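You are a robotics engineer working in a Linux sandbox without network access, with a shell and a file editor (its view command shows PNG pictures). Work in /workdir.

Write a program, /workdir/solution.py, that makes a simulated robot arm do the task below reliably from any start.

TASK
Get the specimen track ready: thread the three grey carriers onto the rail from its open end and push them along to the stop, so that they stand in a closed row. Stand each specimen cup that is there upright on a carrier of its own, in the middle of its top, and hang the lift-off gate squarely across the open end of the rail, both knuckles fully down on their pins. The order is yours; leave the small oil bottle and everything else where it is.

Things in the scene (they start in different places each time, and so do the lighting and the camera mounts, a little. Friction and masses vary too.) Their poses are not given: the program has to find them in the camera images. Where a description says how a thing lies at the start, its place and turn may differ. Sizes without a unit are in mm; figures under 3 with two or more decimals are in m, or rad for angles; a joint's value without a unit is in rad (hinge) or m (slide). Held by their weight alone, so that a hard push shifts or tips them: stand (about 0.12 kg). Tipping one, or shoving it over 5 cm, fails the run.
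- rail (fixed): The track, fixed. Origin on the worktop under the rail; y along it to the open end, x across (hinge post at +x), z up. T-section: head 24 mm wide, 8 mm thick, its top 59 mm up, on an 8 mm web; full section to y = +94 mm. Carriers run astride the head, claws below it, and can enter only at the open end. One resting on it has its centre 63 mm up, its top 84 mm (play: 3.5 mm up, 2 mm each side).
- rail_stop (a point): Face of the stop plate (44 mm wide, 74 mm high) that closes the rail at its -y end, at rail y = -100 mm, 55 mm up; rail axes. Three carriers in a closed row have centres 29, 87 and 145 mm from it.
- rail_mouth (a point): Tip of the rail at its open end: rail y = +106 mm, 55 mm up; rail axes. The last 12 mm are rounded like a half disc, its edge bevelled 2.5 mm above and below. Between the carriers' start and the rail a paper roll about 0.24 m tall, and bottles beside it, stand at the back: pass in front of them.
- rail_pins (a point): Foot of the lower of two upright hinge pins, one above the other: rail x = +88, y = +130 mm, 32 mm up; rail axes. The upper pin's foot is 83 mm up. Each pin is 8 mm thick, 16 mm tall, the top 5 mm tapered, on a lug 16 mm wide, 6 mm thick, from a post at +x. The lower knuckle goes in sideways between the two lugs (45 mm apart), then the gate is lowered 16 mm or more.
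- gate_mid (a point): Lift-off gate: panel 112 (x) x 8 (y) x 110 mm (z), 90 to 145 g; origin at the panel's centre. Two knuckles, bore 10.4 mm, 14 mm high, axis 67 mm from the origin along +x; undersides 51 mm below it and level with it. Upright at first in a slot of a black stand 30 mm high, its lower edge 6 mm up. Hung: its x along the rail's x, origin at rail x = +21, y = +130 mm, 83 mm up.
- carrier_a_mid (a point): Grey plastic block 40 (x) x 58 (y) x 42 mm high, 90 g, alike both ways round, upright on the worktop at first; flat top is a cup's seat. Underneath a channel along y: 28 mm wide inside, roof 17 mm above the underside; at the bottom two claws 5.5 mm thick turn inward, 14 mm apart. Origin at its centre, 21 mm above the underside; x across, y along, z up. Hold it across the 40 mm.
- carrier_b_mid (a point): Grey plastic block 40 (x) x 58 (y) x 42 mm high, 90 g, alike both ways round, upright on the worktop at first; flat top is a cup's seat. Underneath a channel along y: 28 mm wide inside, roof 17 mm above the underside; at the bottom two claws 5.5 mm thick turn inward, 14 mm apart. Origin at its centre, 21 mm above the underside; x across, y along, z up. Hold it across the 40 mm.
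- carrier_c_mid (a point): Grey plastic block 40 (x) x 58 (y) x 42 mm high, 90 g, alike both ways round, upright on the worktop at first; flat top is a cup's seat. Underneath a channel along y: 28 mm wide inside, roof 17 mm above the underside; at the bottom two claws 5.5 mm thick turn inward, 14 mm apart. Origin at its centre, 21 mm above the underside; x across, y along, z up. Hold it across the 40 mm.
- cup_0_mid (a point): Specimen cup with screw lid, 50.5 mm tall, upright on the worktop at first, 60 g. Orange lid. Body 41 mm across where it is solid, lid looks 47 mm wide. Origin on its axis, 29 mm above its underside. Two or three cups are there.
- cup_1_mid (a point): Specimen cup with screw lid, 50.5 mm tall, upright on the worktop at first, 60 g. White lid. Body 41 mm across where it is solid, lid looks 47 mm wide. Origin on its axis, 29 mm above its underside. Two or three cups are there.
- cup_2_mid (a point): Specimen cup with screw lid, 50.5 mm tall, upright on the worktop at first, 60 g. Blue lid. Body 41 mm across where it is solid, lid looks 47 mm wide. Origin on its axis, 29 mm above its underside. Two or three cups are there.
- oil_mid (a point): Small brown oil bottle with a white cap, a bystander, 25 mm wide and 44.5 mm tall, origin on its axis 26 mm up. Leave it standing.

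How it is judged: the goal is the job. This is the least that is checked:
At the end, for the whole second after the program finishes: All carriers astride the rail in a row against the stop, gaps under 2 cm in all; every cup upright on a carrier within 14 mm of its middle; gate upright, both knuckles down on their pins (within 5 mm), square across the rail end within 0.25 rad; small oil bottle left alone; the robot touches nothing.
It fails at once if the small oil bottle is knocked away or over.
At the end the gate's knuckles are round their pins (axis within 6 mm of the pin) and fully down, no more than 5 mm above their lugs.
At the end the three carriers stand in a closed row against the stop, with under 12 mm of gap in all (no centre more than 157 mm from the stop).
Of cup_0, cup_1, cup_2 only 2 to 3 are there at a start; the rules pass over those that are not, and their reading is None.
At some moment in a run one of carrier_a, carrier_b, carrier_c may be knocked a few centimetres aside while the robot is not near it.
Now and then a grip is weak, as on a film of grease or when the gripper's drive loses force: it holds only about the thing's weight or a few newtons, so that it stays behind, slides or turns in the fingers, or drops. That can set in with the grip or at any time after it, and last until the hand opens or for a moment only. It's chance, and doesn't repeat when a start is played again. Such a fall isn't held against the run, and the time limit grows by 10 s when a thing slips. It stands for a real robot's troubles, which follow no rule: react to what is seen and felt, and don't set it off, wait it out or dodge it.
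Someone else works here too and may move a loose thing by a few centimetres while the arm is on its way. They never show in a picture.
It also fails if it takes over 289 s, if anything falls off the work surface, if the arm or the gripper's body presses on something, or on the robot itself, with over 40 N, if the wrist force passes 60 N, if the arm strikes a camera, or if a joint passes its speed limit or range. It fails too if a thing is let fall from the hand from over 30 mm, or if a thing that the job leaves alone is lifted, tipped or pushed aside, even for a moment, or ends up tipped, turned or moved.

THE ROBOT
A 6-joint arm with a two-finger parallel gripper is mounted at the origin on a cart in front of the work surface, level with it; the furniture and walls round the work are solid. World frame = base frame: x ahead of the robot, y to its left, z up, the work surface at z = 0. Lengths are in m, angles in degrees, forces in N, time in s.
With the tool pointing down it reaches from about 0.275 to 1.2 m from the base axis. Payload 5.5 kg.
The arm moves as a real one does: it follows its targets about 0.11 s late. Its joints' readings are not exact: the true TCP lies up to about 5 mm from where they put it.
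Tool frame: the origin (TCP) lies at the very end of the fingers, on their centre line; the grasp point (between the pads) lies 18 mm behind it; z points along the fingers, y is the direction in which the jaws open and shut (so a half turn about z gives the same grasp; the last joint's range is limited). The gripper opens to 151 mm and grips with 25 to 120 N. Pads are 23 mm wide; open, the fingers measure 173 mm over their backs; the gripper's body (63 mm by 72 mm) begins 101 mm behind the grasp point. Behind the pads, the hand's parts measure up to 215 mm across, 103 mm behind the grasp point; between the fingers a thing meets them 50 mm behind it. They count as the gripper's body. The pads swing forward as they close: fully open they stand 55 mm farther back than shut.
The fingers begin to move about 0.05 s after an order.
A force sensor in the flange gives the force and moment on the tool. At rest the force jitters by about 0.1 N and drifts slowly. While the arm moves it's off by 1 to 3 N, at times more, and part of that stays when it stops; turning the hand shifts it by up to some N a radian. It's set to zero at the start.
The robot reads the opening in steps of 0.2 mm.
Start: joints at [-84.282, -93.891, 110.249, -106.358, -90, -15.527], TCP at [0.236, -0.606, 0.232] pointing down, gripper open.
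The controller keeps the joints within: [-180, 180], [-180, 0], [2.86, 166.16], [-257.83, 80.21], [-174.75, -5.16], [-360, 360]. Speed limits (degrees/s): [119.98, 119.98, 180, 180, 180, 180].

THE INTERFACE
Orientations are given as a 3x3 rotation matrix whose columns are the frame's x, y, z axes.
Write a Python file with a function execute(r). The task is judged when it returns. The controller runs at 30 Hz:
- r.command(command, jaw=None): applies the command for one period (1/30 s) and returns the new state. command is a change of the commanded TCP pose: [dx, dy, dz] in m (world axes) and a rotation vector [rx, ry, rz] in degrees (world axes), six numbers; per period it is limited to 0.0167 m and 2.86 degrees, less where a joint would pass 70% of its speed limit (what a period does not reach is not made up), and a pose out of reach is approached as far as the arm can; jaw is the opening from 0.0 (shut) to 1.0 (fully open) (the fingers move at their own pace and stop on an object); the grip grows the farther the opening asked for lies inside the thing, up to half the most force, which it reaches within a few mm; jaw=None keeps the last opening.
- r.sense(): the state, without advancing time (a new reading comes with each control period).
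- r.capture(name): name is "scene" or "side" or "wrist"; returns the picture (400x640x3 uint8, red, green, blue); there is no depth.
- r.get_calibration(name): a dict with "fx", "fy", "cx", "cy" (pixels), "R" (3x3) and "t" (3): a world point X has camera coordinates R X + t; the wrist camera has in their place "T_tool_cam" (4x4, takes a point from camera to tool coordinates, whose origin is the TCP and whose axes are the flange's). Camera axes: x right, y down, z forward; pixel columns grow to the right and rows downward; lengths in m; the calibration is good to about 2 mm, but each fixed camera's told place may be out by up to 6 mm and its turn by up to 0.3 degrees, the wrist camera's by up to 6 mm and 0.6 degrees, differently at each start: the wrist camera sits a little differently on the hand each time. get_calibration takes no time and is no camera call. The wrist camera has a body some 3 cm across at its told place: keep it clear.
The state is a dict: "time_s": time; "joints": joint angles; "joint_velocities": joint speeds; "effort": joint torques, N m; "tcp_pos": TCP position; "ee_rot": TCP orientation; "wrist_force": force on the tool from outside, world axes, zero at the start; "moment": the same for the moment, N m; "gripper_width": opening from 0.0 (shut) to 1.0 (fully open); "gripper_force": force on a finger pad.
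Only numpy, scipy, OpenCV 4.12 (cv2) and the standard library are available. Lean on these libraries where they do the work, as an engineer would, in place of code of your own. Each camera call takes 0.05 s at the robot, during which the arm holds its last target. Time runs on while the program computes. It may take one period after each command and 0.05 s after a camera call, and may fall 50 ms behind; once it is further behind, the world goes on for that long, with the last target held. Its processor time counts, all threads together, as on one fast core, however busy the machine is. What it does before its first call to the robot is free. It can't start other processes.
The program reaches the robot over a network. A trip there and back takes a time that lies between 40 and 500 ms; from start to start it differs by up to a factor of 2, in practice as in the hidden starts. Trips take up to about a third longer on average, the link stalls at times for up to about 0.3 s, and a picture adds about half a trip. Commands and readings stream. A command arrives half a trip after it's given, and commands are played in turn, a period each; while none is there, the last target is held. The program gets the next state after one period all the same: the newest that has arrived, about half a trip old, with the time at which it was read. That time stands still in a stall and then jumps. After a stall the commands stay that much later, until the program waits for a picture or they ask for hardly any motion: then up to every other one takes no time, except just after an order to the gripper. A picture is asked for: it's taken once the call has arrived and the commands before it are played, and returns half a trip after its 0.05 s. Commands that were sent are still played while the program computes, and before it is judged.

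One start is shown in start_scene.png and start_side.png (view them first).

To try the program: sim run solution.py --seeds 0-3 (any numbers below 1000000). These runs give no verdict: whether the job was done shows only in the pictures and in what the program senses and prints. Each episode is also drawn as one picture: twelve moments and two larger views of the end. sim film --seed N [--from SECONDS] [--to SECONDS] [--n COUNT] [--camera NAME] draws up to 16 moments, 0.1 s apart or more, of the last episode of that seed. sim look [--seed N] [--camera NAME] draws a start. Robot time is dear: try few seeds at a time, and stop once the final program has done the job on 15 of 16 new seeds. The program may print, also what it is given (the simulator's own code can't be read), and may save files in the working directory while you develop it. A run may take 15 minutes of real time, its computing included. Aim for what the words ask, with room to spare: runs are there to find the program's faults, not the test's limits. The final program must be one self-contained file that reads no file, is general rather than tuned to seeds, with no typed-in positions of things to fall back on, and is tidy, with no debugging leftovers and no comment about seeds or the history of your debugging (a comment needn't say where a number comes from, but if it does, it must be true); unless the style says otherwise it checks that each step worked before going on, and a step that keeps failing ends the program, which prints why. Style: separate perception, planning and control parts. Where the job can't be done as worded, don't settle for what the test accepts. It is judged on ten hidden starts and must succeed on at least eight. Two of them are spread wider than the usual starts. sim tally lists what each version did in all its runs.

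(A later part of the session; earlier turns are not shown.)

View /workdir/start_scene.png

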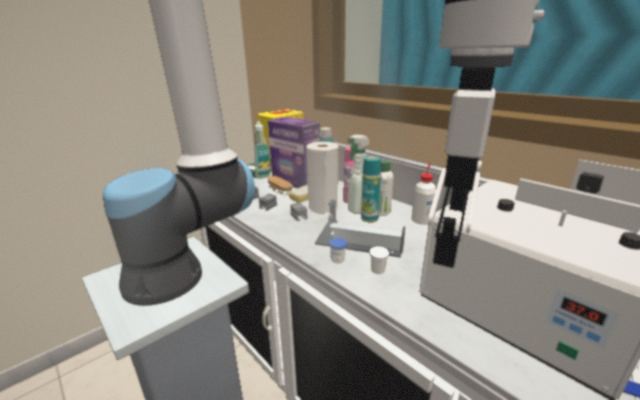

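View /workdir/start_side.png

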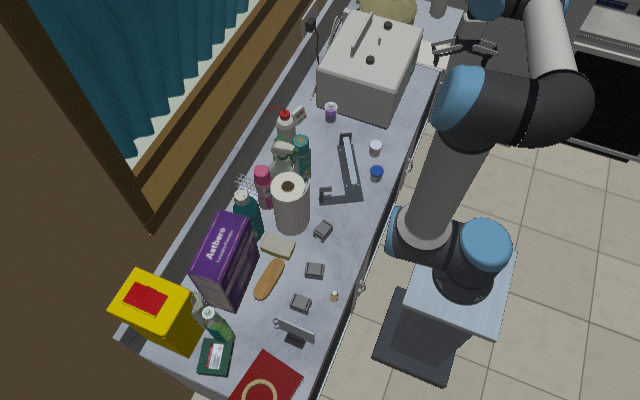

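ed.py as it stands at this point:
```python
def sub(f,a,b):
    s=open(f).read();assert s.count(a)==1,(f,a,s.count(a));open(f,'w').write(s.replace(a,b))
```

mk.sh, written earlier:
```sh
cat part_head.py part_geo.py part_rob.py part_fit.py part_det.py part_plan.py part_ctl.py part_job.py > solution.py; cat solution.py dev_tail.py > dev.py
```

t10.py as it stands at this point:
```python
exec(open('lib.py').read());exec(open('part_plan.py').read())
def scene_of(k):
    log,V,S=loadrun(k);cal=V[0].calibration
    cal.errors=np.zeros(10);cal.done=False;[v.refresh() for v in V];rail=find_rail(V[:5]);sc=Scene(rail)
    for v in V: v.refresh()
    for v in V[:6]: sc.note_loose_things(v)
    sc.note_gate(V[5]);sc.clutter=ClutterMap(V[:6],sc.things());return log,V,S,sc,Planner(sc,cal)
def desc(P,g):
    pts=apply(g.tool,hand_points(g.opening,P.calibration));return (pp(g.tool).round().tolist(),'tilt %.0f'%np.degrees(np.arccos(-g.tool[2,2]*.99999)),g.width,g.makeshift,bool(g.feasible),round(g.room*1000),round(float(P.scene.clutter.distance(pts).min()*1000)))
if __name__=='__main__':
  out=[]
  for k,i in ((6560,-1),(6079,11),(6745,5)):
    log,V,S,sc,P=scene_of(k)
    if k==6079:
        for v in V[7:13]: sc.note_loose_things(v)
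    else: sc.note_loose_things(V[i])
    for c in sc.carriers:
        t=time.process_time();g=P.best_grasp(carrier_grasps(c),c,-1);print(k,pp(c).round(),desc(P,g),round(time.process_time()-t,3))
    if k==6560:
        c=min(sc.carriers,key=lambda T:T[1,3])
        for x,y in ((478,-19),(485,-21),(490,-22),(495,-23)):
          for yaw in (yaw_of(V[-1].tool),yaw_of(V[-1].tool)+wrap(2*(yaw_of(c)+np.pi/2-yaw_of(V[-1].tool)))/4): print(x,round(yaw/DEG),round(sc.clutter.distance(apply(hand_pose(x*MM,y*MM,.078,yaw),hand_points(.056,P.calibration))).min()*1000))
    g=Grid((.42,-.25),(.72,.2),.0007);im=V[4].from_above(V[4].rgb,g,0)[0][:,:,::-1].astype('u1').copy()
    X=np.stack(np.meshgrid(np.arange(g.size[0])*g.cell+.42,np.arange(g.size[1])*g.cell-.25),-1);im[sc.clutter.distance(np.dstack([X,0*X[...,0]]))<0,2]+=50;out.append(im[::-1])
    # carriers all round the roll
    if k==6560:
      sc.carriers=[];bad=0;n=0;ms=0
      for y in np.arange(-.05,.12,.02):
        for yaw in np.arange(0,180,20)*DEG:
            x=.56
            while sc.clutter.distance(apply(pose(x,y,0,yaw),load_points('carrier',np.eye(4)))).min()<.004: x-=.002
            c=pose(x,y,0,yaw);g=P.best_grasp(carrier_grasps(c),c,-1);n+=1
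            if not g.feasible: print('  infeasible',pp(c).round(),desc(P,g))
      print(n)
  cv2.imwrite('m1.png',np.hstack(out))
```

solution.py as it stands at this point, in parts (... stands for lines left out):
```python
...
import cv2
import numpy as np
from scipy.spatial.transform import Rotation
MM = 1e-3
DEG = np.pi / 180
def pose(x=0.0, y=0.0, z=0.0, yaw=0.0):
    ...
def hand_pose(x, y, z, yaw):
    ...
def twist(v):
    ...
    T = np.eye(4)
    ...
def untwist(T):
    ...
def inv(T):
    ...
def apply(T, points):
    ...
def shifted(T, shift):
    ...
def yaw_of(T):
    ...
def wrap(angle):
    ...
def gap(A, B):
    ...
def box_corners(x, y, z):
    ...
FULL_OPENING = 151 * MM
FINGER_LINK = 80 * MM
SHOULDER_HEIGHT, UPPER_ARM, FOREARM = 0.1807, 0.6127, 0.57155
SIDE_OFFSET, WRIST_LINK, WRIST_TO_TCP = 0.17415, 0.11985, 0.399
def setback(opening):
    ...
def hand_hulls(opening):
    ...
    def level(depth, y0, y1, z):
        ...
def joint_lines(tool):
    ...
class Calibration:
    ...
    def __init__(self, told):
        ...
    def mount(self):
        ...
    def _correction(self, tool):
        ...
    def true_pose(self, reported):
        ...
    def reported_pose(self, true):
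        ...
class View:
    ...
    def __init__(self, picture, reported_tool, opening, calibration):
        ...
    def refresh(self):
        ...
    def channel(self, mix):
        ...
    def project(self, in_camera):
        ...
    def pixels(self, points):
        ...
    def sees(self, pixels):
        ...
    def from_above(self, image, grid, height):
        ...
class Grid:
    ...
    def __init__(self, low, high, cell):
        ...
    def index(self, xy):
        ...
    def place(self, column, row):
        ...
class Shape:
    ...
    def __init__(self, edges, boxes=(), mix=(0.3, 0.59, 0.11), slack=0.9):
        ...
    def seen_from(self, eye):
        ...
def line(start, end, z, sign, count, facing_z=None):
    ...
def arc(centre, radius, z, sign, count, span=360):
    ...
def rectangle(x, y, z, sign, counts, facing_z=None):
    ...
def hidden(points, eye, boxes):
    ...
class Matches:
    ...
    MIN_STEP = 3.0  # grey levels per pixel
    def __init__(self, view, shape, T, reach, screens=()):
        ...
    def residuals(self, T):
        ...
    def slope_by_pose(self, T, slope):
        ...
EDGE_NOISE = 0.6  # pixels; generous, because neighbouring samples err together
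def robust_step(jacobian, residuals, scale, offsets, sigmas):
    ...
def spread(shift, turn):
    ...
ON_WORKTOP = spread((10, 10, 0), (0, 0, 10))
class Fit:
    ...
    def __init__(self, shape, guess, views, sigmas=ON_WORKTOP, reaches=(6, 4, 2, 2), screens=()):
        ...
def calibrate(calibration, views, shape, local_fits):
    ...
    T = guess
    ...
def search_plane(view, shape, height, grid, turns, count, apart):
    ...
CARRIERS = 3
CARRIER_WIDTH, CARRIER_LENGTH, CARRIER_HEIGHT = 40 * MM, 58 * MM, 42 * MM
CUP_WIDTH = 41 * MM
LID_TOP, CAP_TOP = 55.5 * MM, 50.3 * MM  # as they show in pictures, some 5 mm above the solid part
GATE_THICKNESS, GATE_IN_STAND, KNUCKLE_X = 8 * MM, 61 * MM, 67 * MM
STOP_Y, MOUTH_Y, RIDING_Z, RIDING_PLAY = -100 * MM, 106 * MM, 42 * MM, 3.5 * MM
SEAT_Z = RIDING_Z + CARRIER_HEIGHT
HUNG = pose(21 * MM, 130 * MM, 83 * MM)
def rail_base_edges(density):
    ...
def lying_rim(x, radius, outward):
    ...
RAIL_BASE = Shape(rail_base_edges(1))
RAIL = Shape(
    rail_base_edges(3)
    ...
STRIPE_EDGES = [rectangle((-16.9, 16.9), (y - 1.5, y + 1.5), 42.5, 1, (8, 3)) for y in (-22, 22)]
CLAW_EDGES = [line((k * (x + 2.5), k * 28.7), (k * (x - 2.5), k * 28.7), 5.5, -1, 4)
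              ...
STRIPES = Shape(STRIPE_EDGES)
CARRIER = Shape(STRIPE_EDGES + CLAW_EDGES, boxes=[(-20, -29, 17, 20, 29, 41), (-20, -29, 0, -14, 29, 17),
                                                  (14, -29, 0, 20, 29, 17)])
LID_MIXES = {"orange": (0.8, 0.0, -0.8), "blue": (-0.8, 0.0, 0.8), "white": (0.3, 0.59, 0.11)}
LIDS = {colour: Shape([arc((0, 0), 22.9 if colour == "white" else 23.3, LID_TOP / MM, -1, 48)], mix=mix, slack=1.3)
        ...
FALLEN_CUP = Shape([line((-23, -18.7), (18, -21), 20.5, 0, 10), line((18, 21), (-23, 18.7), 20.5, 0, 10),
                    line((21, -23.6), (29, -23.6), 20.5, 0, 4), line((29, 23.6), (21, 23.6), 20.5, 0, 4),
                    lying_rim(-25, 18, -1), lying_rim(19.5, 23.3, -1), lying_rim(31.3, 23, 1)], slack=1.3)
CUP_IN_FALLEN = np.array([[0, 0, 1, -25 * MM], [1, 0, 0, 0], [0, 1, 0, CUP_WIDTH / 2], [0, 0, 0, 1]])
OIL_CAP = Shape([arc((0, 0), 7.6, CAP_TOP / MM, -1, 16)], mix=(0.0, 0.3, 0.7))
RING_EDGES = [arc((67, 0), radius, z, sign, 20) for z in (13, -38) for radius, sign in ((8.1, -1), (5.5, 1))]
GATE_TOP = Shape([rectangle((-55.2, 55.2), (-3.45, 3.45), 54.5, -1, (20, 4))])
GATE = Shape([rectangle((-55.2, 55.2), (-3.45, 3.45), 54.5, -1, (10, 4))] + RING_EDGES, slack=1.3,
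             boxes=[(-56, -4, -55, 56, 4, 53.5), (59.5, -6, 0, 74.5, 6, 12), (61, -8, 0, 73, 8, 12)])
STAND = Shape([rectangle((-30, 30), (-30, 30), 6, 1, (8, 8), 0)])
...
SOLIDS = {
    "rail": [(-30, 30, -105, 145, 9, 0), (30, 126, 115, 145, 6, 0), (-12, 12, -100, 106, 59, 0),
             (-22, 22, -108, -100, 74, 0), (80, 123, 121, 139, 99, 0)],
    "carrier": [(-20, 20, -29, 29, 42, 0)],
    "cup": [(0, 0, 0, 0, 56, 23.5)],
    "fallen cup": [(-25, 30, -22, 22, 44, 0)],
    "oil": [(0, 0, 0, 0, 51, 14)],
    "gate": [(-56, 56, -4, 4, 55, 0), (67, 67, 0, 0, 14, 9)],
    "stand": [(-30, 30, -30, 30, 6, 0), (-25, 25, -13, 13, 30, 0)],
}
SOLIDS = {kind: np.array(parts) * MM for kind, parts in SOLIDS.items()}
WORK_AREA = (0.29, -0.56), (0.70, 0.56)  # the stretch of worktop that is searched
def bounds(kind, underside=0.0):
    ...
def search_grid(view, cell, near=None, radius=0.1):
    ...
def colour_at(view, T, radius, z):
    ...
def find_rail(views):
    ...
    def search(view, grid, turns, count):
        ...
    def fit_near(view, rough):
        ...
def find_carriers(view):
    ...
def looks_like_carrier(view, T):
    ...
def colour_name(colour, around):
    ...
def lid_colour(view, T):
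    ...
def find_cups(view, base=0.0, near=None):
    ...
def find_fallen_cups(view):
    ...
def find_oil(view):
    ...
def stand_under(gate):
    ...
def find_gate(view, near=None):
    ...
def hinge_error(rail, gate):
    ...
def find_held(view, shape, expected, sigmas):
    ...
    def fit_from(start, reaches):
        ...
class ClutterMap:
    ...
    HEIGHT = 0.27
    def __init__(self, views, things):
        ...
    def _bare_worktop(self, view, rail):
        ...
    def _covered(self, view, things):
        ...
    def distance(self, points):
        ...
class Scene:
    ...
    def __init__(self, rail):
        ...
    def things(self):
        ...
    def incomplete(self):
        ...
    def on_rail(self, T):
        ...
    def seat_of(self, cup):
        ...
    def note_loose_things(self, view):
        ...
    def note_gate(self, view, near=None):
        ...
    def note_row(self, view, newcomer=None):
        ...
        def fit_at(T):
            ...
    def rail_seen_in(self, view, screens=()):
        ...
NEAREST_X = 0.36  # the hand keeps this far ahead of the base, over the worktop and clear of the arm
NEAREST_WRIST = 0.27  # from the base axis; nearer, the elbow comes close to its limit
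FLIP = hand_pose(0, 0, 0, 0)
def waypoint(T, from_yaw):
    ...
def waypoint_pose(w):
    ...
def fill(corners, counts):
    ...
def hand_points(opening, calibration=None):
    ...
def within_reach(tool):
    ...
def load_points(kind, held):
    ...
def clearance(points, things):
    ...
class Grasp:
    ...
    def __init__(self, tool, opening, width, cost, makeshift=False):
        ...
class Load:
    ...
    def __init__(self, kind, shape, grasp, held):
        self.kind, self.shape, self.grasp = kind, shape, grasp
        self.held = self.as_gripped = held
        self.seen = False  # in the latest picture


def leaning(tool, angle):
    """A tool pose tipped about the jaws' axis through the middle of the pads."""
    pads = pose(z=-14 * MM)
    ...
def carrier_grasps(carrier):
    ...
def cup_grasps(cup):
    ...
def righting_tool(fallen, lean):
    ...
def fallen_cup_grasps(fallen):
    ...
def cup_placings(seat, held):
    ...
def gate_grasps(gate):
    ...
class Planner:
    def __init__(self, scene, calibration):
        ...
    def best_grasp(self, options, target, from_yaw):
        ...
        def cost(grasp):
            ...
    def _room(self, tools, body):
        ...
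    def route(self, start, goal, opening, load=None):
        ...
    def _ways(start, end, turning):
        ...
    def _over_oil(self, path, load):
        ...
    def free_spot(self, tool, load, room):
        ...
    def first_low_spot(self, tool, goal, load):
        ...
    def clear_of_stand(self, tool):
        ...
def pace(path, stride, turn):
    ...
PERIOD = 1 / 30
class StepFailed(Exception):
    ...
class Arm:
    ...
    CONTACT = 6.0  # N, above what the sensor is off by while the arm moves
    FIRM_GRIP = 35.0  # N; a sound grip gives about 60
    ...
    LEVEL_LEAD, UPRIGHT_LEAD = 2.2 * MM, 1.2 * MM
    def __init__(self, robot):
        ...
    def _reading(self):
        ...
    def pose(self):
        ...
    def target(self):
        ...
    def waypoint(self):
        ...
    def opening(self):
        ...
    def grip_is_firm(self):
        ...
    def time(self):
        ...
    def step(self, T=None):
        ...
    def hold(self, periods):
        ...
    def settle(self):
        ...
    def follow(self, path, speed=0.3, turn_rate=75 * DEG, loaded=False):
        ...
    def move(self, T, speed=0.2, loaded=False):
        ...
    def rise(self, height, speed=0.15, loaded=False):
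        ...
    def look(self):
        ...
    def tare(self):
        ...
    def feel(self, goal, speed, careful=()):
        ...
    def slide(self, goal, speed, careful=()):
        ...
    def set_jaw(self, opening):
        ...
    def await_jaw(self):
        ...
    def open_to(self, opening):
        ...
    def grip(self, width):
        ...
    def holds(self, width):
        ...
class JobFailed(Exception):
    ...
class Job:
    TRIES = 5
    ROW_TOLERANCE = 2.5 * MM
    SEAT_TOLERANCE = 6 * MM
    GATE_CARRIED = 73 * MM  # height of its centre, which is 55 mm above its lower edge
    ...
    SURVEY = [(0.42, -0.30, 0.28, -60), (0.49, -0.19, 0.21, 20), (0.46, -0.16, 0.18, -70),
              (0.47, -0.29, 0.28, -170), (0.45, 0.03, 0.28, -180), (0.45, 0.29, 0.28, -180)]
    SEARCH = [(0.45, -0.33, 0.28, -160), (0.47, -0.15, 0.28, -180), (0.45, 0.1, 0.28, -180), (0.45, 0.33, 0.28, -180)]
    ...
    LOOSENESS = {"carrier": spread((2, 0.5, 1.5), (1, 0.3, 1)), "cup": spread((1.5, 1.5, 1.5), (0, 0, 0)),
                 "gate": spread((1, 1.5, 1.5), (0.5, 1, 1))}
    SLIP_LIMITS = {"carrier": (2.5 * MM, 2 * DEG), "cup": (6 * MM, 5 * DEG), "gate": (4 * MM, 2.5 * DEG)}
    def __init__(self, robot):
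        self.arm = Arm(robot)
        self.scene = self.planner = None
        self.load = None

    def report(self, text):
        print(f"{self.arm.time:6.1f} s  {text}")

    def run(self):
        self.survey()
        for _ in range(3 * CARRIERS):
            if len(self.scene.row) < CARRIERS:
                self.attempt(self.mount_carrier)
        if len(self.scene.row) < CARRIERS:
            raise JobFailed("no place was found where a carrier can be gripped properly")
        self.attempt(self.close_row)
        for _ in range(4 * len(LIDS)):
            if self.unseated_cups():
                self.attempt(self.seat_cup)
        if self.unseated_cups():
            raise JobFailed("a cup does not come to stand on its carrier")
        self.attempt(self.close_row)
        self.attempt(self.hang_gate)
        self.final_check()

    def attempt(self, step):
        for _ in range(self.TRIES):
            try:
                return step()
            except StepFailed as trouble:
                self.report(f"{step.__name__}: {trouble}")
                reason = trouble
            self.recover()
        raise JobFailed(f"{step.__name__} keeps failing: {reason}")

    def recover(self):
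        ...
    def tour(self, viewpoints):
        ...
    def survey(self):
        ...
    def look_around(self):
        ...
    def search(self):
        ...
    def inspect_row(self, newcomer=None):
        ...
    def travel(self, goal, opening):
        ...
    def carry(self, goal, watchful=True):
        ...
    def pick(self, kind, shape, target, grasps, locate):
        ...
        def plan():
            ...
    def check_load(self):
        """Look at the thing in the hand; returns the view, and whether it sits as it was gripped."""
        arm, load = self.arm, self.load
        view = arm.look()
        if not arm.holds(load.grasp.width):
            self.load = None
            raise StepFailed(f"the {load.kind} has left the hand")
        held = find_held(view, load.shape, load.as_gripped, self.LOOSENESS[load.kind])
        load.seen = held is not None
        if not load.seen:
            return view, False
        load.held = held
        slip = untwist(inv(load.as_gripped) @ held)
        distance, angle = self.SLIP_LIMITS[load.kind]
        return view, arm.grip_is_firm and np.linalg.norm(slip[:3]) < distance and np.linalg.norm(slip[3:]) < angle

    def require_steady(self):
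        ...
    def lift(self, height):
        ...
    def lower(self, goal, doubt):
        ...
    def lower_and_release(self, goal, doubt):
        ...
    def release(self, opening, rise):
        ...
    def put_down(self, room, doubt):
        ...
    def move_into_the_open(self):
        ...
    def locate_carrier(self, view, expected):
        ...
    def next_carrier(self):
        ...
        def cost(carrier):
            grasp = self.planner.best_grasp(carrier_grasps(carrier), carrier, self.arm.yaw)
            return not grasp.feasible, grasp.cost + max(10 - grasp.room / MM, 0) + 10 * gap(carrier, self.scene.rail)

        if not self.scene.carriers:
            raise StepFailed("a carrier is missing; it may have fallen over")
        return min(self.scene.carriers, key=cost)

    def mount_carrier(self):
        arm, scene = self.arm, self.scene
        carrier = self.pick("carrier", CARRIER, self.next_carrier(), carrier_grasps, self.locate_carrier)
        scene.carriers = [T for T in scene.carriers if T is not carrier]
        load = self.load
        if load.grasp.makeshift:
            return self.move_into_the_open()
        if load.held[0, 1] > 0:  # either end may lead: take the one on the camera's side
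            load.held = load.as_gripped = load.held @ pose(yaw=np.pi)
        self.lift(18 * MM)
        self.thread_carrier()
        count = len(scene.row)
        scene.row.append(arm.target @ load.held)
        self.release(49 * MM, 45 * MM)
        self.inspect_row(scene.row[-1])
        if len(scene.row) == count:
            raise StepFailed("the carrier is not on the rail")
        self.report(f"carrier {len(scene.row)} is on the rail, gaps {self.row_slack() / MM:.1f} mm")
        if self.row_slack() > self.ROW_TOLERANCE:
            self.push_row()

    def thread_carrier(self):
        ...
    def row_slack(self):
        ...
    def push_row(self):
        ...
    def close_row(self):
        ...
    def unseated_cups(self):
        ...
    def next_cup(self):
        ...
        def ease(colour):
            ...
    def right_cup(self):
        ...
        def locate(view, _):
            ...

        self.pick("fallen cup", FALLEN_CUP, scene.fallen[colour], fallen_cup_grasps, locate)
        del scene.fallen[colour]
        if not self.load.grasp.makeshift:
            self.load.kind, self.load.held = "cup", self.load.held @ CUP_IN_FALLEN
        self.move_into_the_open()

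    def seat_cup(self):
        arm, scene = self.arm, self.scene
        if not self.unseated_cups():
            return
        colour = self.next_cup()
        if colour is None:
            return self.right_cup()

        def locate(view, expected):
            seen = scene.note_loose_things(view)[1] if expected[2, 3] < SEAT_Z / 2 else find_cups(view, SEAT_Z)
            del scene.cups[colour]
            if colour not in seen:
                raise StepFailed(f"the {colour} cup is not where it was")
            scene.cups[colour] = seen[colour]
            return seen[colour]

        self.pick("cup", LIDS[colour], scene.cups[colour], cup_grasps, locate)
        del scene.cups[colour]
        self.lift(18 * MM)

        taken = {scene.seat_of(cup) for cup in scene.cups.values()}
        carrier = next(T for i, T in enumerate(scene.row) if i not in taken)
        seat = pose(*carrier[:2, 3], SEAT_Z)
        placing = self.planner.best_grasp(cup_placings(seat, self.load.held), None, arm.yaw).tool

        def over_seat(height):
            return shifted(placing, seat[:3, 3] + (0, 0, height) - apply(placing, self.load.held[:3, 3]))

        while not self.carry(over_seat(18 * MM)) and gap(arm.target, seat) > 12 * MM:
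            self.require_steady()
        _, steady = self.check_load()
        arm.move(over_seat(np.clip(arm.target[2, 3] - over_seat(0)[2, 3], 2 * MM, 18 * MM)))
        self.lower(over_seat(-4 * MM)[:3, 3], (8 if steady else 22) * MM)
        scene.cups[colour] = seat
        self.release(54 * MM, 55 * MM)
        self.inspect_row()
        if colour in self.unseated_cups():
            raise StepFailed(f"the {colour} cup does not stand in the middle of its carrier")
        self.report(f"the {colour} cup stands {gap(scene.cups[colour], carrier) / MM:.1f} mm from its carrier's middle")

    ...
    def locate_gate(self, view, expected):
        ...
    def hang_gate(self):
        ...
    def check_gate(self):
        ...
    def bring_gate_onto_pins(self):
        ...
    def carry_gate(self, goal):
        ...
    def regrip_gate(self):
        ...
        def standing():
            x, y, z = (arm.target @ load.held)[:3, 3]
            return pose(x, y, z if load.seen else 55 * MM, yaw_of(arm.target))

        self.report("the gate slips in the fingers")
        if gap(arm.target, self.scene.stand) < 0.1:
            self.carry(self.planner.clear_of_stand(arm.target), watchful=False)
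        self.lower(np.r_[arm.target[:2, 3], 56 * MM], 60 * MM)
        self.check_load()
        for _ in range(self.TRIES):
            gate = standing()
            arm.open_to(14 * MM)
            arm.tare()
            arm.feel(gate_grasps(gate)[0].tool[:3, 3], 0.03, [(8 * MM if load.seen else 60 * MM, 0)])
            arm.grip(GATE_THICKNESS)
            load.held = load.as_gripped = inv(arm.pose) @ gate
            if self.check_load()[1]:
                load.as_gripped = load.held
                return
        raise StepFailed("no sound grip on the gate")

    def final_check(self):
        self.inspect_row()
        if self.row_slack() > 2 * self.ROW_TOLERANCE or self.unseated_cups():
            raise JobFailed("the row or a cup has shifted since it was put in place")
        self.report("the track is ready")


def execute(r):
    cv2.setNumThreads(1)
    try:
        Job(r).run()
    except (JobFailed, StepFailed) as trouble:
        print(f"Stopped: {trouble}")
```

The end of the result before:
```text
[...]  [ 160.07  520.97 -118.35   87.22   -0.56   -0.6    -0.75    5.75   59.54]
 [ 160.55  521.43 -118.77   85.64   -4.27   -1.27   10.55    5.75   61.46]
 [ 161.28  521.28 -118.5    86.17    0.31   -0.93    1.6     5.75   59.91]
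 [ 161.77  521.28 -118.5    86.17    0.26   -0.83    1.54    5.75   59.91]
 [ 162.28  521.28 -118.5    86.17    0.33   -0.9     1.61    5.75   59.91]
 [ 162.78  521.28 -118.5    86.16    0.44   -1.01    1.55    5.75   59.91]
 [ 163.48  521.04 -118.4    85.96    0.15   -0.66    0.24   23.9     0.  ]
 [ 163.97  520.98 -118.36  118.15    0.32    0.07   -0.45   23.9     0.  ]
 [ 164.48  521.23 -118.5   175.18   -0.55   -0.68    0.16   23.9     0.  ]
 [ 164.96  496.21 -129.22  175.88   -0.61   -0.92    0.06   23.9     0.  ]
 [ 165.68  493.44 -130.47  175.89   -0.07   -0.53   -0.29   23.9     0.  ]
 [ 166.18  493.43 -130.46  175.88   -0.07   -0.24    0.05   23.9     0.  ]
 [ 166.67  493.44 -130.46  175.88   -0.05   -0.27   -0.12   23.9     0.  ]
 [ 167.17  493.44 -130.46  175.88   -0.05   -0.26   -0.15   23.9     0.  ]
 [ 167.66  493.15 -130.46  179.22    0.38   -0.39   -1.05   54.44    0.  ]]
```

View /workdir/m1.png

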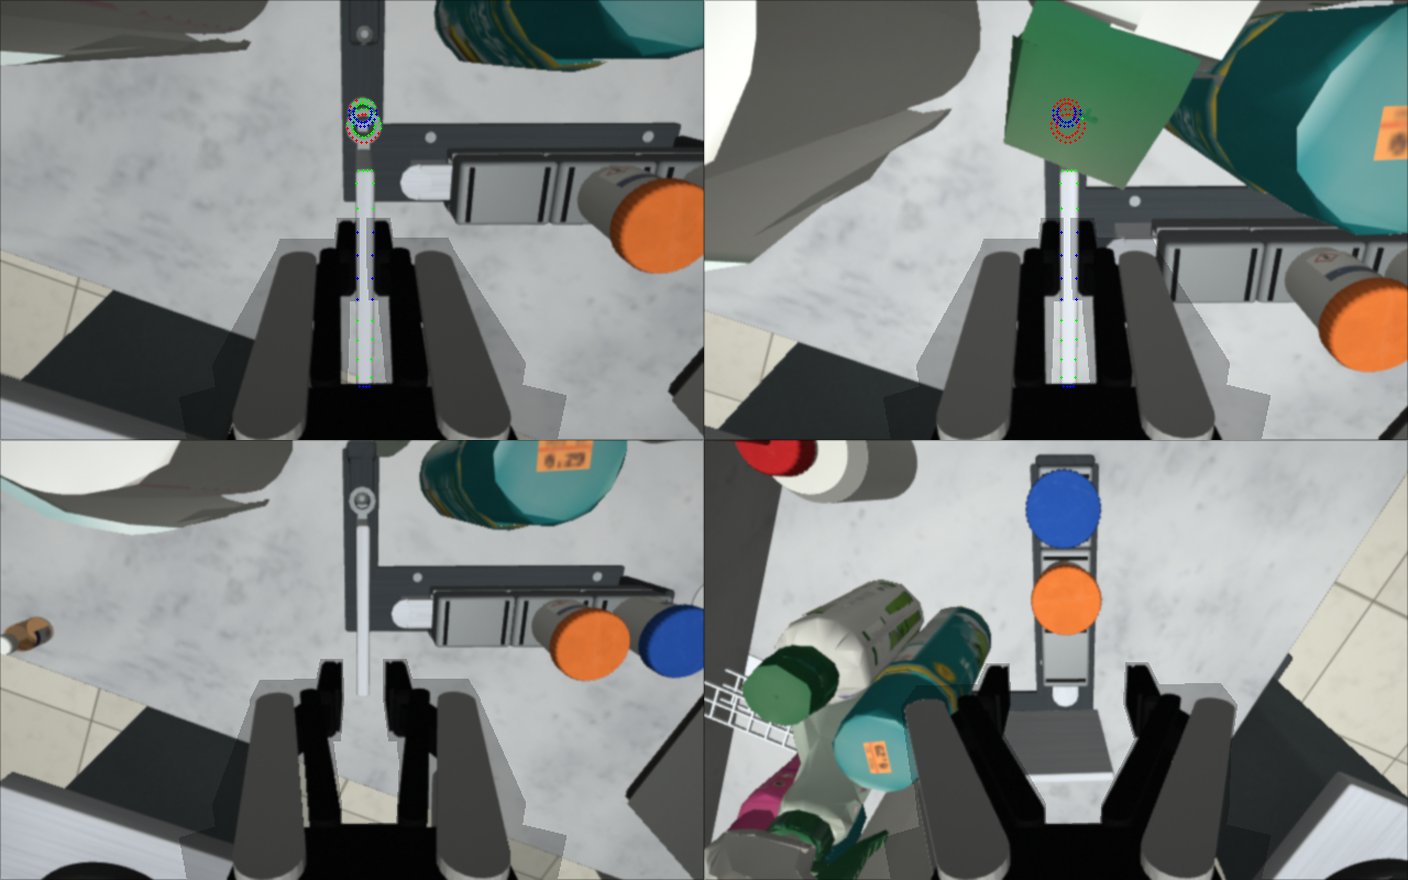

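```bash
cd /workdir && python3 - <<'E'
from ed import sub
J='part_job.py'
sub(J,'''            arm.grip(GATE_THICKNESS)
            load.held = load.as_gripped = inv(arm.pose) @ gate
            if self.check_load()[1]:
                load.as_gripped = load.held
                return
''','''            firm = arm.grip(GATE_THICKNESS)
            load.held = load.as_gripped = inv(arm.pose) @ gate
            self.check_load()
            if firm and load.seen and load.moved_less_than(5 * MM, 8 * DEG):  # it may stand on something uneven
                load.as_gripped = load.held
                return
''')
sub(J,'''        slip = untwist(inv(load.as_gripped) @ held)
        distance, angle = self.SLIP_LIMITS[load.kind]
        return view, arm.grip_is_firm and np.linalg.norm(slip[:3]) < distance and np.linalg.norm(slip[3:]) < angle
''','''        return view, arm.grip_is_firm and load.moved_less_than(*self.SLIP_LIMITS[load.kind])
''')
sub('part_plan.py','''        self.seen = False  # in the latest picture
''','''        self.seen = False  # in the latest picture

    def moved_less_than(self, distance, angle):
        slip = untwist(inv(self.as_gripped) @ self.held)
        return np.linalg.norm(slip[:3]) < distance and np.linalg.norm(slip[3:]) < angle
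''')
a=open(J).read();i=a.index('    def run(self)');j=a.index('    def attempt')
a=a[:i]+'''    def run(self):
        self.survey()
        self.mount_carriers()
        self.attempt(self.close_row)
        self.seat_cups()
        self.attempt(self.close_row)
        self.attempt(self.hang_gate)
        self.inspect_row()
        self.seat_cups()  # any that has been moved meanwhile
        if self.row_slack() > 2 * self.ROW_TOLERANCE:
            raise JobFailed("the row has opened behind the gate")
        self.report("the track is ready")

'''+a[j:]
i=a.index('\n    def final_check');j=a.index('\n\ndef execute')
a=a[:i]+a[j:]
a=a.replace('''    def mount_carrier(self):''','''    def mount_carriers(self):
        for _ in range(3 * CARRIERS):
            self.attempt(self.mount_carrier)
            if len(self.scene.row) == CARRIERS:
                return
        raise JobFailed("no place was found where a carrier can be gripped properly")

    def mount_carrier(self):''')
a=a.replace('''    def seat_cup(self):''','''    def seat_cups(self):
        for _ in range(4 * len(LIDS)):
            self.attempt(self.seat_cup)
            if not self.unseated_cups():
                return
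        raise JobFailed("a cup does not come to stand on its carrier")

    def seat_cup(self):''')
open(J,'w').write(a)
E
sh mk.sh; awk 'length>120{print FILENAME": "FNR": "$0}' part_*.py; python3 -m pyflakes solution.py 2>&1|head; python3 - <<'E'
import ast,re
s=open('/workdir/solution.py').read();t=ast.parse(s)
names=set()
for n in ast.walk(t):
    if isinstance(n,(ast.FunctionDef,ast.ClassDef)): names.add(n.name)
    if isinstance(n,ast.Name) and isinstance(n.ctx,ast.Store): names.add(n.id)
    if isinstance(n,ast.Attribute) and isinstance(n.ctx,ast.Store): names.add(n.attr)
print([n for n in names if len(re.findall(r'\b'+n+r'\b',s))<2], len(s.splitlines()))
E
sed -n '/^class Job:/,$p' solution.py
```

```text
part_det.py: 26:     return np.array([(x, radius * np.sin(a), z, outward, 0, z, 0) for a, z in zip(angles, 20.5 + radius * np.cos(angles))])
part_job.py: 451:         self.report(f"the knuckles are {offset / MM:.1f} mm from their seats, the gate {turn / DEG:.1f} degrees off square")
['execute'] 1830
class Job:
    TRIES = 5
    ROW_TOLERANCE = 2.5 * MM
    SEAT_TOLERANCE = 6 * MM
    GATE_CARRIED = 73 * MM  # height of its centre, which is 55 mm above its lower edge

    # Viewpoints (x, y, z, yaw) with the hand above the tall things or in front of them. The first
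    # five see the rail, from yaws and heights that differ as the calibration needs.
    SURVEY = [(0.42, -0.30, 0.28, -60), (0.49, -0.19, 0.21, 20), (0.46, -0.16, 0.18, -70),
              (0.47, -0.29, 0.28, -170), (0.45, 0.03, 0.28, -180), (0.45, 0.29, 0.28, -180)]
    SEARCH = [(0.45, -0.33, 0.28, -160), (0.47, -0.15, 0.28, -180), (0.45, 0.1, 0.28, -180), (0.45, 0.33, 0.28, -180)]

    # How well a held thing's pose is known from the pick, and how far it may slip before it is gripped anew.
    LOOSENESS = {"carrier": spread((2, 0.5, 1.5), (1, 0.3, 1)), "cup": spread((1.5, 1.5, 1.5), (0, 0, 0)),
                 "gate": spread((1, 1.5, 1.5), (0.5, 1, 1))}
    SLIP_LIMITS = {"carrier": (2.5 * MM, 2 * DEG), "cup": (6 * MM, 5 * DEG), "gate": (4 * MM, 2.5 * DEG)}

    def __init__(self, robot):
        self.arm = Arm(robot)
        self.scene = self.planner = None
        self.load = None

    def report(self, text):
        print(f"{self.arm.time:6.1f} s  {text}")

    def run(self):
        self.survey()
        self.mount_carriers()
        self.attempt(self.close_row)
        self.seat_cups()
        self.attempt(self.close_row)
        self.attempt(self.hang_gate)
        self.inspect_row()
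        self.seat_cups()  # any that has been moved meanwhile
        if self.row_slack() > 2 * self.ROW_TOLERANCE:
            raise JobFailed("the row has opened behind the gate")
        self.report("the track is ready")

    def attempt(self, step):
        for _ in range(self.TRIES):
            try:
                return step()
            except StepFailed as trouble:
                self.report(f"{step.__name__}: {trouble}")
                reason = trouble
            self.recover()
        raise JobFailed(f"{step.__name__} keeps failing: {reason}")

    def recover(self):
        """Empty the hand and look for whatever is missing: first nearby, then everywhere."""
        if self.load:
            self.put_down(3 * MM, 38 * MM)  # it may have dropped, and stand below the fingers
        if self.scene.incomplete():
            self.look_around()
        if self.scene.incomplete():
            self.search()

    # ---- looking ----

    def tour(self, viewpoints):
        self.arm.rise(viewpoints[0][2] - self.arm.target[2, 3])
        self.arm.set_jaw(FULL_OPENING)
        views = []
        for x, y, z, yaw in viewpoints:
            self.arm.move(hand_pose(x, y, z, yaw * DEG), 0.3)
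            views.append(self.arm.look())
        return views

    def survey(self):
        """Calibrate on the rail, find the things, and map the clutter round them."""
        views = self.tour(self.SURVEY)
        rail = find_rail(views[:5])
        if rail is None:
            raise JobFailed("the rail was not found")
        self.scene = scene = Scene(rail)
        self.planner = Planner(scene, self.arm.calibration)
        for view in views:
            view.refresh()
            scene.note_loose_things(view)
        scene.note_gate(views[-1])
        scene.clutter = ClutterMap(views, scene.things())
        self.report(f"found {len(scene.carriers)} carriers and the cups: {', '.join(sorted(scene.colours))}")
        if scene.incomplete():
            self.search()

    def look_around(self):
        """A wide view of the worktop below the hand."""
        arm = self.arm
        arm.rise(0.24 - arm.target[2, 3], 0.25)
        arm.move(hand_pose(*arm.target[:3, 3], arm.yaw))
        arm.open_to(FULL_OPENING)
        view = arm.look()
        self.scene.note_loose_things(view)
        if self.scene.gate is None:
            self.scene.note_gate(view)

    def search(self):
        """Look the rail and the whole work area over afresh."""
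        self.inspect_row()
        views = self.tour(self.SEARCH)
        self.scene.carriers = []
        for view in views:
            self.scene.note_loose_things(view)
        if self.scene.gate is None:
            self.scene.note_gate(views[-1])

    def inspect_row(self, newcomer=None):
        self.travel(self.scene.rail @ hand_pose(0, 15 * MM, 0.2, -np.pi / 2), 64 * MM)
        self.scene.note_row(self.arm.look(), newcomer)

    # ---- handling ----

    def travel(self, goal, opening):
        """Go somewhere with the hand empty."""
        arm = self.arm
        arm.set_jaw(opening)
        arm.follow(self.planner.route(arm.waypoint, goal, max(opening, min(arm.opening, 64 * MM))))
        arm.await_jaw()

    def carry(self, goal, watchful=True):
        """Take the load somewhere; if watchful, stop on the way when the grip weakens."""
        arm = self.arm
        path = self.planner.route(arm.waypoint, goal, arm.opening, (self.load.kind, self.load.held))
        return arm.follow(path, 0.13 if self.load.kind == "gate" else 0.2, 65 * DEG, loaded=watchful)

    def pick(self, kind, shape, target, grasps, locate):
        """Hover over a thing until it is seen where it is expected, then take it. Returns its pose."""
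        arm = self.arm
        top = target[2, 3] + SOLIDS[kind][:, 4].max()

        def plan():
            best = self.planner.best_grasp(grasps(target), target, arm.yaw)
            if not best.feasible:
                raise StepFailed(f"no room for the hand round the {kind}")
            return best

        grasp = plan()
        for _ in range(4):
            hover = shifted(grasp.tool, (0, 0, top + 35 * MM - grasp.tool[2, 3]))
            self.travel(hover, grasp.opening)
            target = locate(arm.look(), target)
            grasp = plan()
            if gap(grasp.tool, hover) < 13 * MM and np.linalg.norm(untwist(inv(hover) @ grasp.tool)[3:]) < 16 * DEG:
                break
        else:
            raise StepFailed(f"the {kind} does not stay in place")
        arm.set_jaw(grasp.opening)
        arm.move(shifted(grasp.tool, (0, 0, top + 15 * MM - grasp.tool[2, 3])))
        arm.await_jaw()
        arm.tare()
        finger_ends = np.min([apply(grasp.tool, hull)[:, 2] for hull in hand_hulls(grasp.opening)])
        entry = top - finger_ends
        careful = [(entry + 2.5 * MM, entry - (8 if kind == "cup" else 3) * MM)]
        if arm.feel(grasp.tool[:3, 3], 0.06, careful) is not None:
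            arm.rise(hover[2, 3] - arm.target[2, 3])
            raise StepFailed(f"the fingers met something on the way down to the {kind}")
        if not arm.grip(grasp.width):
            self.release(grasp.opening, hover[2, 3] - arm.target[2, 3])
            raise StepFailed(f"no firm grip on the {kind}")
        self.load = Load(kind, shape, grasp, inv(arm.pose) @ target)
        return target

    def check_load(self):
        """Look at the thing in the hand; returns the view, and whether it sits as it was gripped."""
        arm, load = self.arm, self.load
        view = arm.look()
        if not arm.holds(load.grasp.width):
            self.load = None
            raise StepFailed(f"the {load.kind} has left the hand")
        held = find_held(view, load.shape, load.as_gripped, self.LOOSENESS[load.kind])
        load.seen = held is not None
        if not load.seen:
            return view, False
        load.held = held
        return view, arm.grip_is_firm and load.moved_less_than(*self.SLIP_LIMITS[load.kind])

    def require_steady(self):
        view, steady = self.check_load()
        if not steady:
            raise StepFailed(f"the {self.load.kind} slips in the fingers")
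        return view

    def lift(self, height):
        """Raise a thing just gripped, and make sure that it has come along."""
        arm = self.arm
        start = arm.target
        if not (arm.rise(height, 0.07, loaded=True) and self.check_load()[1]):
            kind = self.load.kind
            self.lower_and_release(start[:3, 3], height)
            raise StepFailed(f"the {kind} slips as it is lifted")

    def lower(self, goal, doubt):
        """Lower the load until it stands, which it may do up to `doubt` above the goal."""
        self.arm.tare()
        self.arm.slide(goal, 0.04, [(doubt, 0)])

    def lower_and_release(self, goal, doubt):
        if self.arm.holds(self.load.grasp.width):
            self.lower(goal, doubt)
        self.release(self.load.grasp.opening, 75 * MM)

    def release(self, opening, rise):
        self.arm.open_to(opening)
        self.load = None
        self.arm.rise(rise)

    def put_down(self, room, doubt):
        """Stand the load on the nearest part of the worktop that leaves `room` round it."""
        arm = self.arm
        spot = self.planner.free_spot(arm.target, self.load, room)
        height = np.clip(arm.target[2, 3] - spot[2, 3], 2 * MM, doubt + 3 * MM)
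        self.carry(shifted(spot, (0, 0, height)), watchful=False)
        self.lower_and_release(spot[:3, 3] - (0, 0, 2 * MM), doubt + 2 * MM)
        self.scene.note_loose_things(arm.look())

    def move_into_the_open(self):
        """Take a thing just gripped to where it can be gripped properly, and find it again there."""
        arm, kind = self.arm, self.load.kind
        start = arm.target
        if not (arm.rise(18 * MM, 0.06, loaded=True) and arm.holds(self.load.grasp.width)):
            self.lower_and_release(start[:3, 3], 18 * MM)
            raise StepFailed(f"the {kind} slips as it is lifted")
        self.put_down(20 * MM, 12 * MM)
        self.report(f"put a {kind} down in the open")
        self.recover()

    # ---- carriers ----

    def locate_carrier(self, view, expected):
        scene = self.scene
        seen, _ = scene.note_loose_things(view)
        if scene.gate is not None and gap(scene.gate, view.tool) < 0.16:
            scene.note_gate(view, scene.gate[:2, 3])
        seen = [T for T in seen if gap(T, expected) < 0.06]
        if not seen:
            scene.carriers = [T for T in scene.carriers if T is not expected]
            raise StepFailed("the carrier is not where it was")
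        return min(seen, key=lambda T: gap(T, expected))

    def next_carrier(self):
        """The carrier that is easiest to take, and of those the nearest to the rail."""
        def cost(carrier):
            grasp = self.planner.best_grasp(carrier_grasps(carrier), carrier, self.arm.yaw)
            return not grasp.feasible, grasp.cost + max(10 - grasp.room / MM, 0) + 10 * gap(carrier, self.scene.rail)

        if not self.scene.carriers:
            raise StepFailed("a carrier is missing; it may have fallen over")
        return min(self.scene.carriers, key=cost)

    def mount_carriers(self):
        for _ in range(3 * CARRIERS):
            self.attempt(self.mount_carrier)
            if len(self.scene.row) == CARRIERS:
                return
        raise JobFailed("no place was found where a carrier can be gripped properly")

    def mount_carrier(self):
        arm, scene = self.arm, self.scene
        carrier = self.pick("carrier", CARRIER, self.next_carrier(), carrier_grasps, self.locate_carrier)
        scene.carriers = [T for T in scene.carriers if T is not carrier]
        load = self.load
        if load.grasp.makeshift:
            return self.move_into_the_open()
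        if load.held[0, 1] > 0:  # either end may lead: take the one on the camera's side
            load.held = load.as_gripped = load.held @ pose(yaw=np.pi)
        self.lift(18 * MM)
        self.thread_carrier()
        count = len(scene.row)
        scene.row.append(arm.target @ load.held)
        self.release(49 * MM, 45 * MM)
        self.inspect_row(scene.row[-1])
        if len(scene.row) == count:
            raise StepFailed("the carrier is not on the rail")
        self.report(f"carrier {len(scene.row)} is on the rail, gaps {self.row_slack() / MM:.1f} mm")
        if self.row_slack() > self.ROW_TOLERANCE:
            self.push_row()

    def thread_carrier(self):
        """Line the held carrier up with the rail's open end and slide it on until it meets the stop or the row."""
        arm, scene, load = self.arm, self.scene, self.load
        riding = RIDING_Z + RIDING_PLAY / 2
        touching = MOUTH_Y + CARRIER_LENGTH / 2
        before_mouth = pose(0, touching + 8 * MM, riding)
        arrived = False
        while not arrived:
            arrived = self.carry(scene.rail @ before_mouth @ inv(load.held))
            view = self.require_steady()
        rail = scene.rail_seen_in(view, [(view.tool @ load.held, bounds("carrier"))])
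        arm.move(rail @ before_mouth @ inv(load.held))
        arm.tare()
        beyond_home = STOP_Y + (len(scene.row) + 0.5) * CARRIER_LENGTH - 3 * MM
        run = touching - beyond_home
        goal = (rail @ pose(0, beyond_home, riding) @ inv(load.held))[:3, 3]
        entered = run - arm.slide(goal, 0.07, [(run, run - 14 * MM), (5 * MM, 0)])
        if entered < 50 * MM:
            if arm.slide(arm.target[:3, 3] + rail[:3, 1] * (entered + 10 * MM), 0.02) > 8 * MM:
                raise JobFailed("a carrier is jammed on the rail's end")
            raise StepFailed("the carrier does not go onto the rail")

    def row_slack(self):
        """The gaps in the row, all together."""
        row = self.scene.row
        return self.scene.on_rail(row[-1])[1] - STOP_Y - (len(row) - 0.5) * CARRIER_LENGTH

    def push_row(self):
        """Push the carriers on the rail to the stop with the shut fingers."""
        arm, scene = self.arm, self.scene
        pad_half_width, standoff = 11.5 * MM, 8 * MM
        behind = scene.on_rail(scene.row[-1])[1] + CARRIER_LENGTH / 2 + pad_half_width + standoff
        start = scene.rail @ hand_pose(0, behind, 68 * MM, -np.pi / 2)
        self.travel(shifted(start, (0, 0, 80 * MM)), 0.0)
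        arm.move(shifted(start, (0, 0, 25 * MM)))
        arm.tare()
        if arm.feel(start[:3, 3], 0.03, [(21 * MM, 12 * MM)]) is None:
            run = standoff + self.row_slack() + 6 * MM
            arm.feel(start[:3, 3] - scene.rail[:3, 1] * run, 0.03, [(11 * MM, 0)])
            arm.move(shifted(arm.target, scene.rail[:3, 1] * standoff))
        arm.rise(80 * MM)
        self.inspect_row()
        self.report(f"pushed the row, gaps {self.row_slack() / MM:.1f} mm")

    def close_row(self):
        if self.row_slack() > self.ROW_TOLERANCE:
            self.push_row()
        if self.row_slack() > self.ROW_TOLERANCE:
            raise StepFailed("the row is not closed")

    # ---- cups ----

    def unseated_cups(self):
        scene = self.scene
        seated = {colour for colour, cup in scene.cups.items()
                  if scene.seat_of(cup) is not None and gap(cup, scene.row[scene.seat_of(cup)]) < self.SEAT_TOLERANCE}
        return scene.colours - seated

    def next_cup(self):
        """A cup that stands badly on the row, or else the upright one with most room round it; else None."""
        def ease(colour):
            cup = self.scene.cups[colour]
            grasp = self.planner.best_grasp(cup_grasps(cup), cup, self.arm.yaw)
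            return cup[2, 3] > SEAT_Z / 2, min(grasp.room, 12 * MM)

        return max(sorted(self.unseated_cups() & set(self.scene.cups)), key=ease, default=None)

    def right_cup(self):
        """Tip a fallen cup up, or as a first step lay it down where and how that can be done."""
        scene = self.scene
        if not scene.fallen:
            raise StepFailed("a cup is missing")
        colour = min(scene.fallen)

        def locate(view, _):
            del scene.fallen[colour]
            scene.note_loose_things(view)
            if colour not in scene.fallen:
                raise StepFailed(f"the fallen {colour} cup is not where it was")
            return scene.fallen[colour]

        self.pick("fallen cup", FALLEN_CUP, scene.fallen[colour], fallen_cup_grasps, locate)
        del scene.fallen[colour]
        if not self.load.grasp.makeshift:
            self.load.kind, self.load.held = "cup", self.load.held @ CUP_IN_FALLEN
        self.move_into_the_open()

    def seat_cups(self):
        for _ in range(4 * len(LIDS)):
            self.attempt(self.seat_cup)
            if not self.unseated_cups():
                return
        raise JobFailed("a cup does not come to stand on its carrier")

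    def seat_cup(self):
        arm, scene = self.arm, self.scene
        if not self.unseated_cups():
            return
        colour = self.next_cup()
        if colour is None:
            return self.right_cup()

        def locate(view, expected):
            seen = scene.note_loose_things(view)[1] if expected[2, 3] < SEAT_Z / 2 else find_cups(view, SEAT_Z)
            del scene.cups[colour]
            if colour not in seen:
                raise StepFailed(f"the {colour} cup is not where it was")
            scene.cups[colour] = seen[colour]
            return seen[colour]

        self.pick("cup", LIDS[colour], scene.cups[colour], cup_grasps, locate)
        del scene.cups[colour]
        self.lift(18 * MM)

        taken = {scene.seat_of(cup) for cup in scene.cups.values()}
        carrier = next(T for i, T in enumerate(scene.row) if i not in taken)
        seat = pose(*carrier[:2, 3], SEAT_Z)
        placing = self.planner.best_grasp(cup_placings(seat, self.load.held), None, arm.yaw).tool

        def over_seat(height):
            return shifted(placing, seat[:3, 3] + (0, 0, height) - apply(placing, self.load.held[:3, 3]))

        while not self.carry(over_seat(18 * MM)) and gap(arm.target, seat) > 12 * MM:
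            self.require_steady()
        _, steady = self.check_load()
        arm.move(over_seat(np.clip(arm.target[2, 3] - over_seat(0)[2, 3], 2 * MM, 18 * MM)))
        self.lower(over_seat(-4 * MM)[:3, 3], (8 if steady else 22) * MM)
        scene.cups[colour] = seat
        self.release(54 * MM, 55 * MM)
        self.inspect_row()
        if colour in self.unseated_cups():
            raise StepFailed(f"the {colour} cup does not stand in the middle of its carrier")
        self.report(f"the {colour} cup stands {gap(scene.cups[colour], carrier) / MM:.1f} mm from its carrier's middle")

    # ---- gate ----

    def locate_gate(self, view, expected):
        gate = self.scene.note_gate(view, expected[:2, 3])
        if gate is None:
            self.scene.gate = None
            raise StepFailed("the gate is not where it was")
        return gate

    def hang_gate(self):
        scene = self.scene
        if scene.gate is None:
            raise StepFailed("the gate is not in its stand")
        self.pick("gate", GATE, scene.gate, gate_grasps, self.locate_gate)
        self.lift(34 * MM)
        scene.gate = None
        try:
            self.bring_gate_onto_pins()
        except StepFailed as trouble:
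            raise JobFailed(f"{trouble}; a gate outside its stand cannot be taken up again") from trouble
        self.release(24 * MM, 90 * MM)
        scene.gate = scene.rail @ HUNG
        self.check_gate()

    def check_gate(self):
        scene = self.scene
        self.arm.move(shifted(self.arm.target, -30 * MM * scene.rail[:3, 0]))
        view = self.arm.look()
        rail = scene.rail_seen_in(view, [(scene.gate, bounds("gate", -55 * MM))])
        fit = Fit(GATE, rail @ HUNG, [view], spread((1.5, 4, 2), (1, 1.5, 4)), (6, 4, 3, 2), [(rail, RAIL.boxes)])
        offset, turn = hinge_error(rail, fit.pose)
        self.report(f"the knuckles are {offset / MM:.1f} mm from their seats, the gate {turn / DEG:.1f} degrees off square")
        if fit.support < 0.45 or offset > 5 * MM or turn > 8 * DEG:
            raise JobFailed("the gate does not hang as it should")

    def bring_gate_onto_pins(self):
        """Sideways between the lugs, then down until the knuckles rest on them."""
        arm, scene, load = self.arm, self.scene, self.load
        lift, aside = 21 * MM, 42 * MM
        for _ in range(2 * self.TRIES):
            beside_pins = pose(-aside, 0, lift) @ HUNG
            arrived = self.carry_gate(scene.rail @ beside_pins @ inv(load.held))
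            view, steady = self.check_load()
            if arrived and not load.seen and aside < 80 * MM:
                aside = 80 * MM  # near the hinge, tall things can come between the camera and the gate
                continue
            if not steady:
                self.regrip_gate()
            if not (steady and arrived):
                continue
            rail = scene.rail_seen_in(view, [(view.tool @ load.held, bounds("gate", -55 * MM))])
            beside, down = rail @ beside_pins @ inv(load.held), rail @ HUNG @ inv(load.held)
            arm.move(beside)
            arm.tare()
            if arm.feel(down[:3, 3] + (0, 0, lift), 0.04, [(18 * MM, 9 * MM)]) is None:
                rests = arm.slide(down[:3, 3] - (0, 0, 5 * MM), 0.04, [(lift + MM, 15 * MM), (7 * MM, 0)]) > 0
                view, _ = self.check_load()
                if (rests or load.seen) and hinge_error(rail, view.tool @ load.held)[0] < 4 * MM:
                    return
                arm.slide(np.r_[arm.target[:2, 3], beside[2, 3]], 0.02)
            self.report("the knuckles did not go onto the pins")
            if arm.slide(beside[:3, 3], 0.02) > 10 * MM:
                raise StepFailed("the gate is caught on the hinge post")
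        raise StepFailed("the gate does not go onto its pins")

    def carry_gate(self, goal):
        """Carry the gate just above the worktop, so that a sliding gate comes to stand between the fingers."""
        arm = self.arm
        if gap(arm.target, goal) > 0.05:
            low_goal = shifted(goal, (0, 0, self.GATE_CARRIED - (goal @ self.load.held)[2, 3]))
            spot = self.planner.first_low_spot(arm.target, low_goal, self.load)
            if spot is not None and not (self.carry(spot) and self.carry(low_goal)):
                return False
        return self.carry(goal)

    def regrip_gate(self):
        """Stand a slipping gate on its lower edge, and grip it anew with the fingers still round it."""
        arm, load = self.arm, self.load

        def standing():
            x, y, z = (arm.target @ load.held)[:3, 3]
            return pose(x, y, z if load.seen else 55 * MM, yaw_of(arm.target))

        self.report("the gate slips in the fingers")
        if gap(arm.target, self.scene.stand) < 0.1:
            self.carry(self.planner.clear_of_stand(arm.target), watchful=False)
        self.lower(np.r_[arm.target[:2, 3], 56 * MM], 60 * MM)
        self.check_load()
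        for _ in range(self.TRIES):
            gate = standing()
            arm.open_to(14 * MM)
            arm.tare()
            arm.feel(gate_grasps(gate)[0].tool[:3, 3], 0.03, [(8 * MM if load.seen else 60 * MM, 0)])
            firm = arm.grip(GATE_THICKNESS)
            load.held = load.as_gripped = inv(arm.pose) @ gate
            self.check_load()
            if firm and load.seen and load.moved_less_than(5 * MM, 8 * DEG):  # it may stand on something uneven
                load.as_gripped = load.held
                return
        raise StepFailed("no sound grip on the gate")


def execute(r):
    cv2.setNumThreads(1)
    try:
        Job(r).run()
    except (JobFailed, StepFailed) as trouble:
        print(f"Stopped: {trouble}")
```

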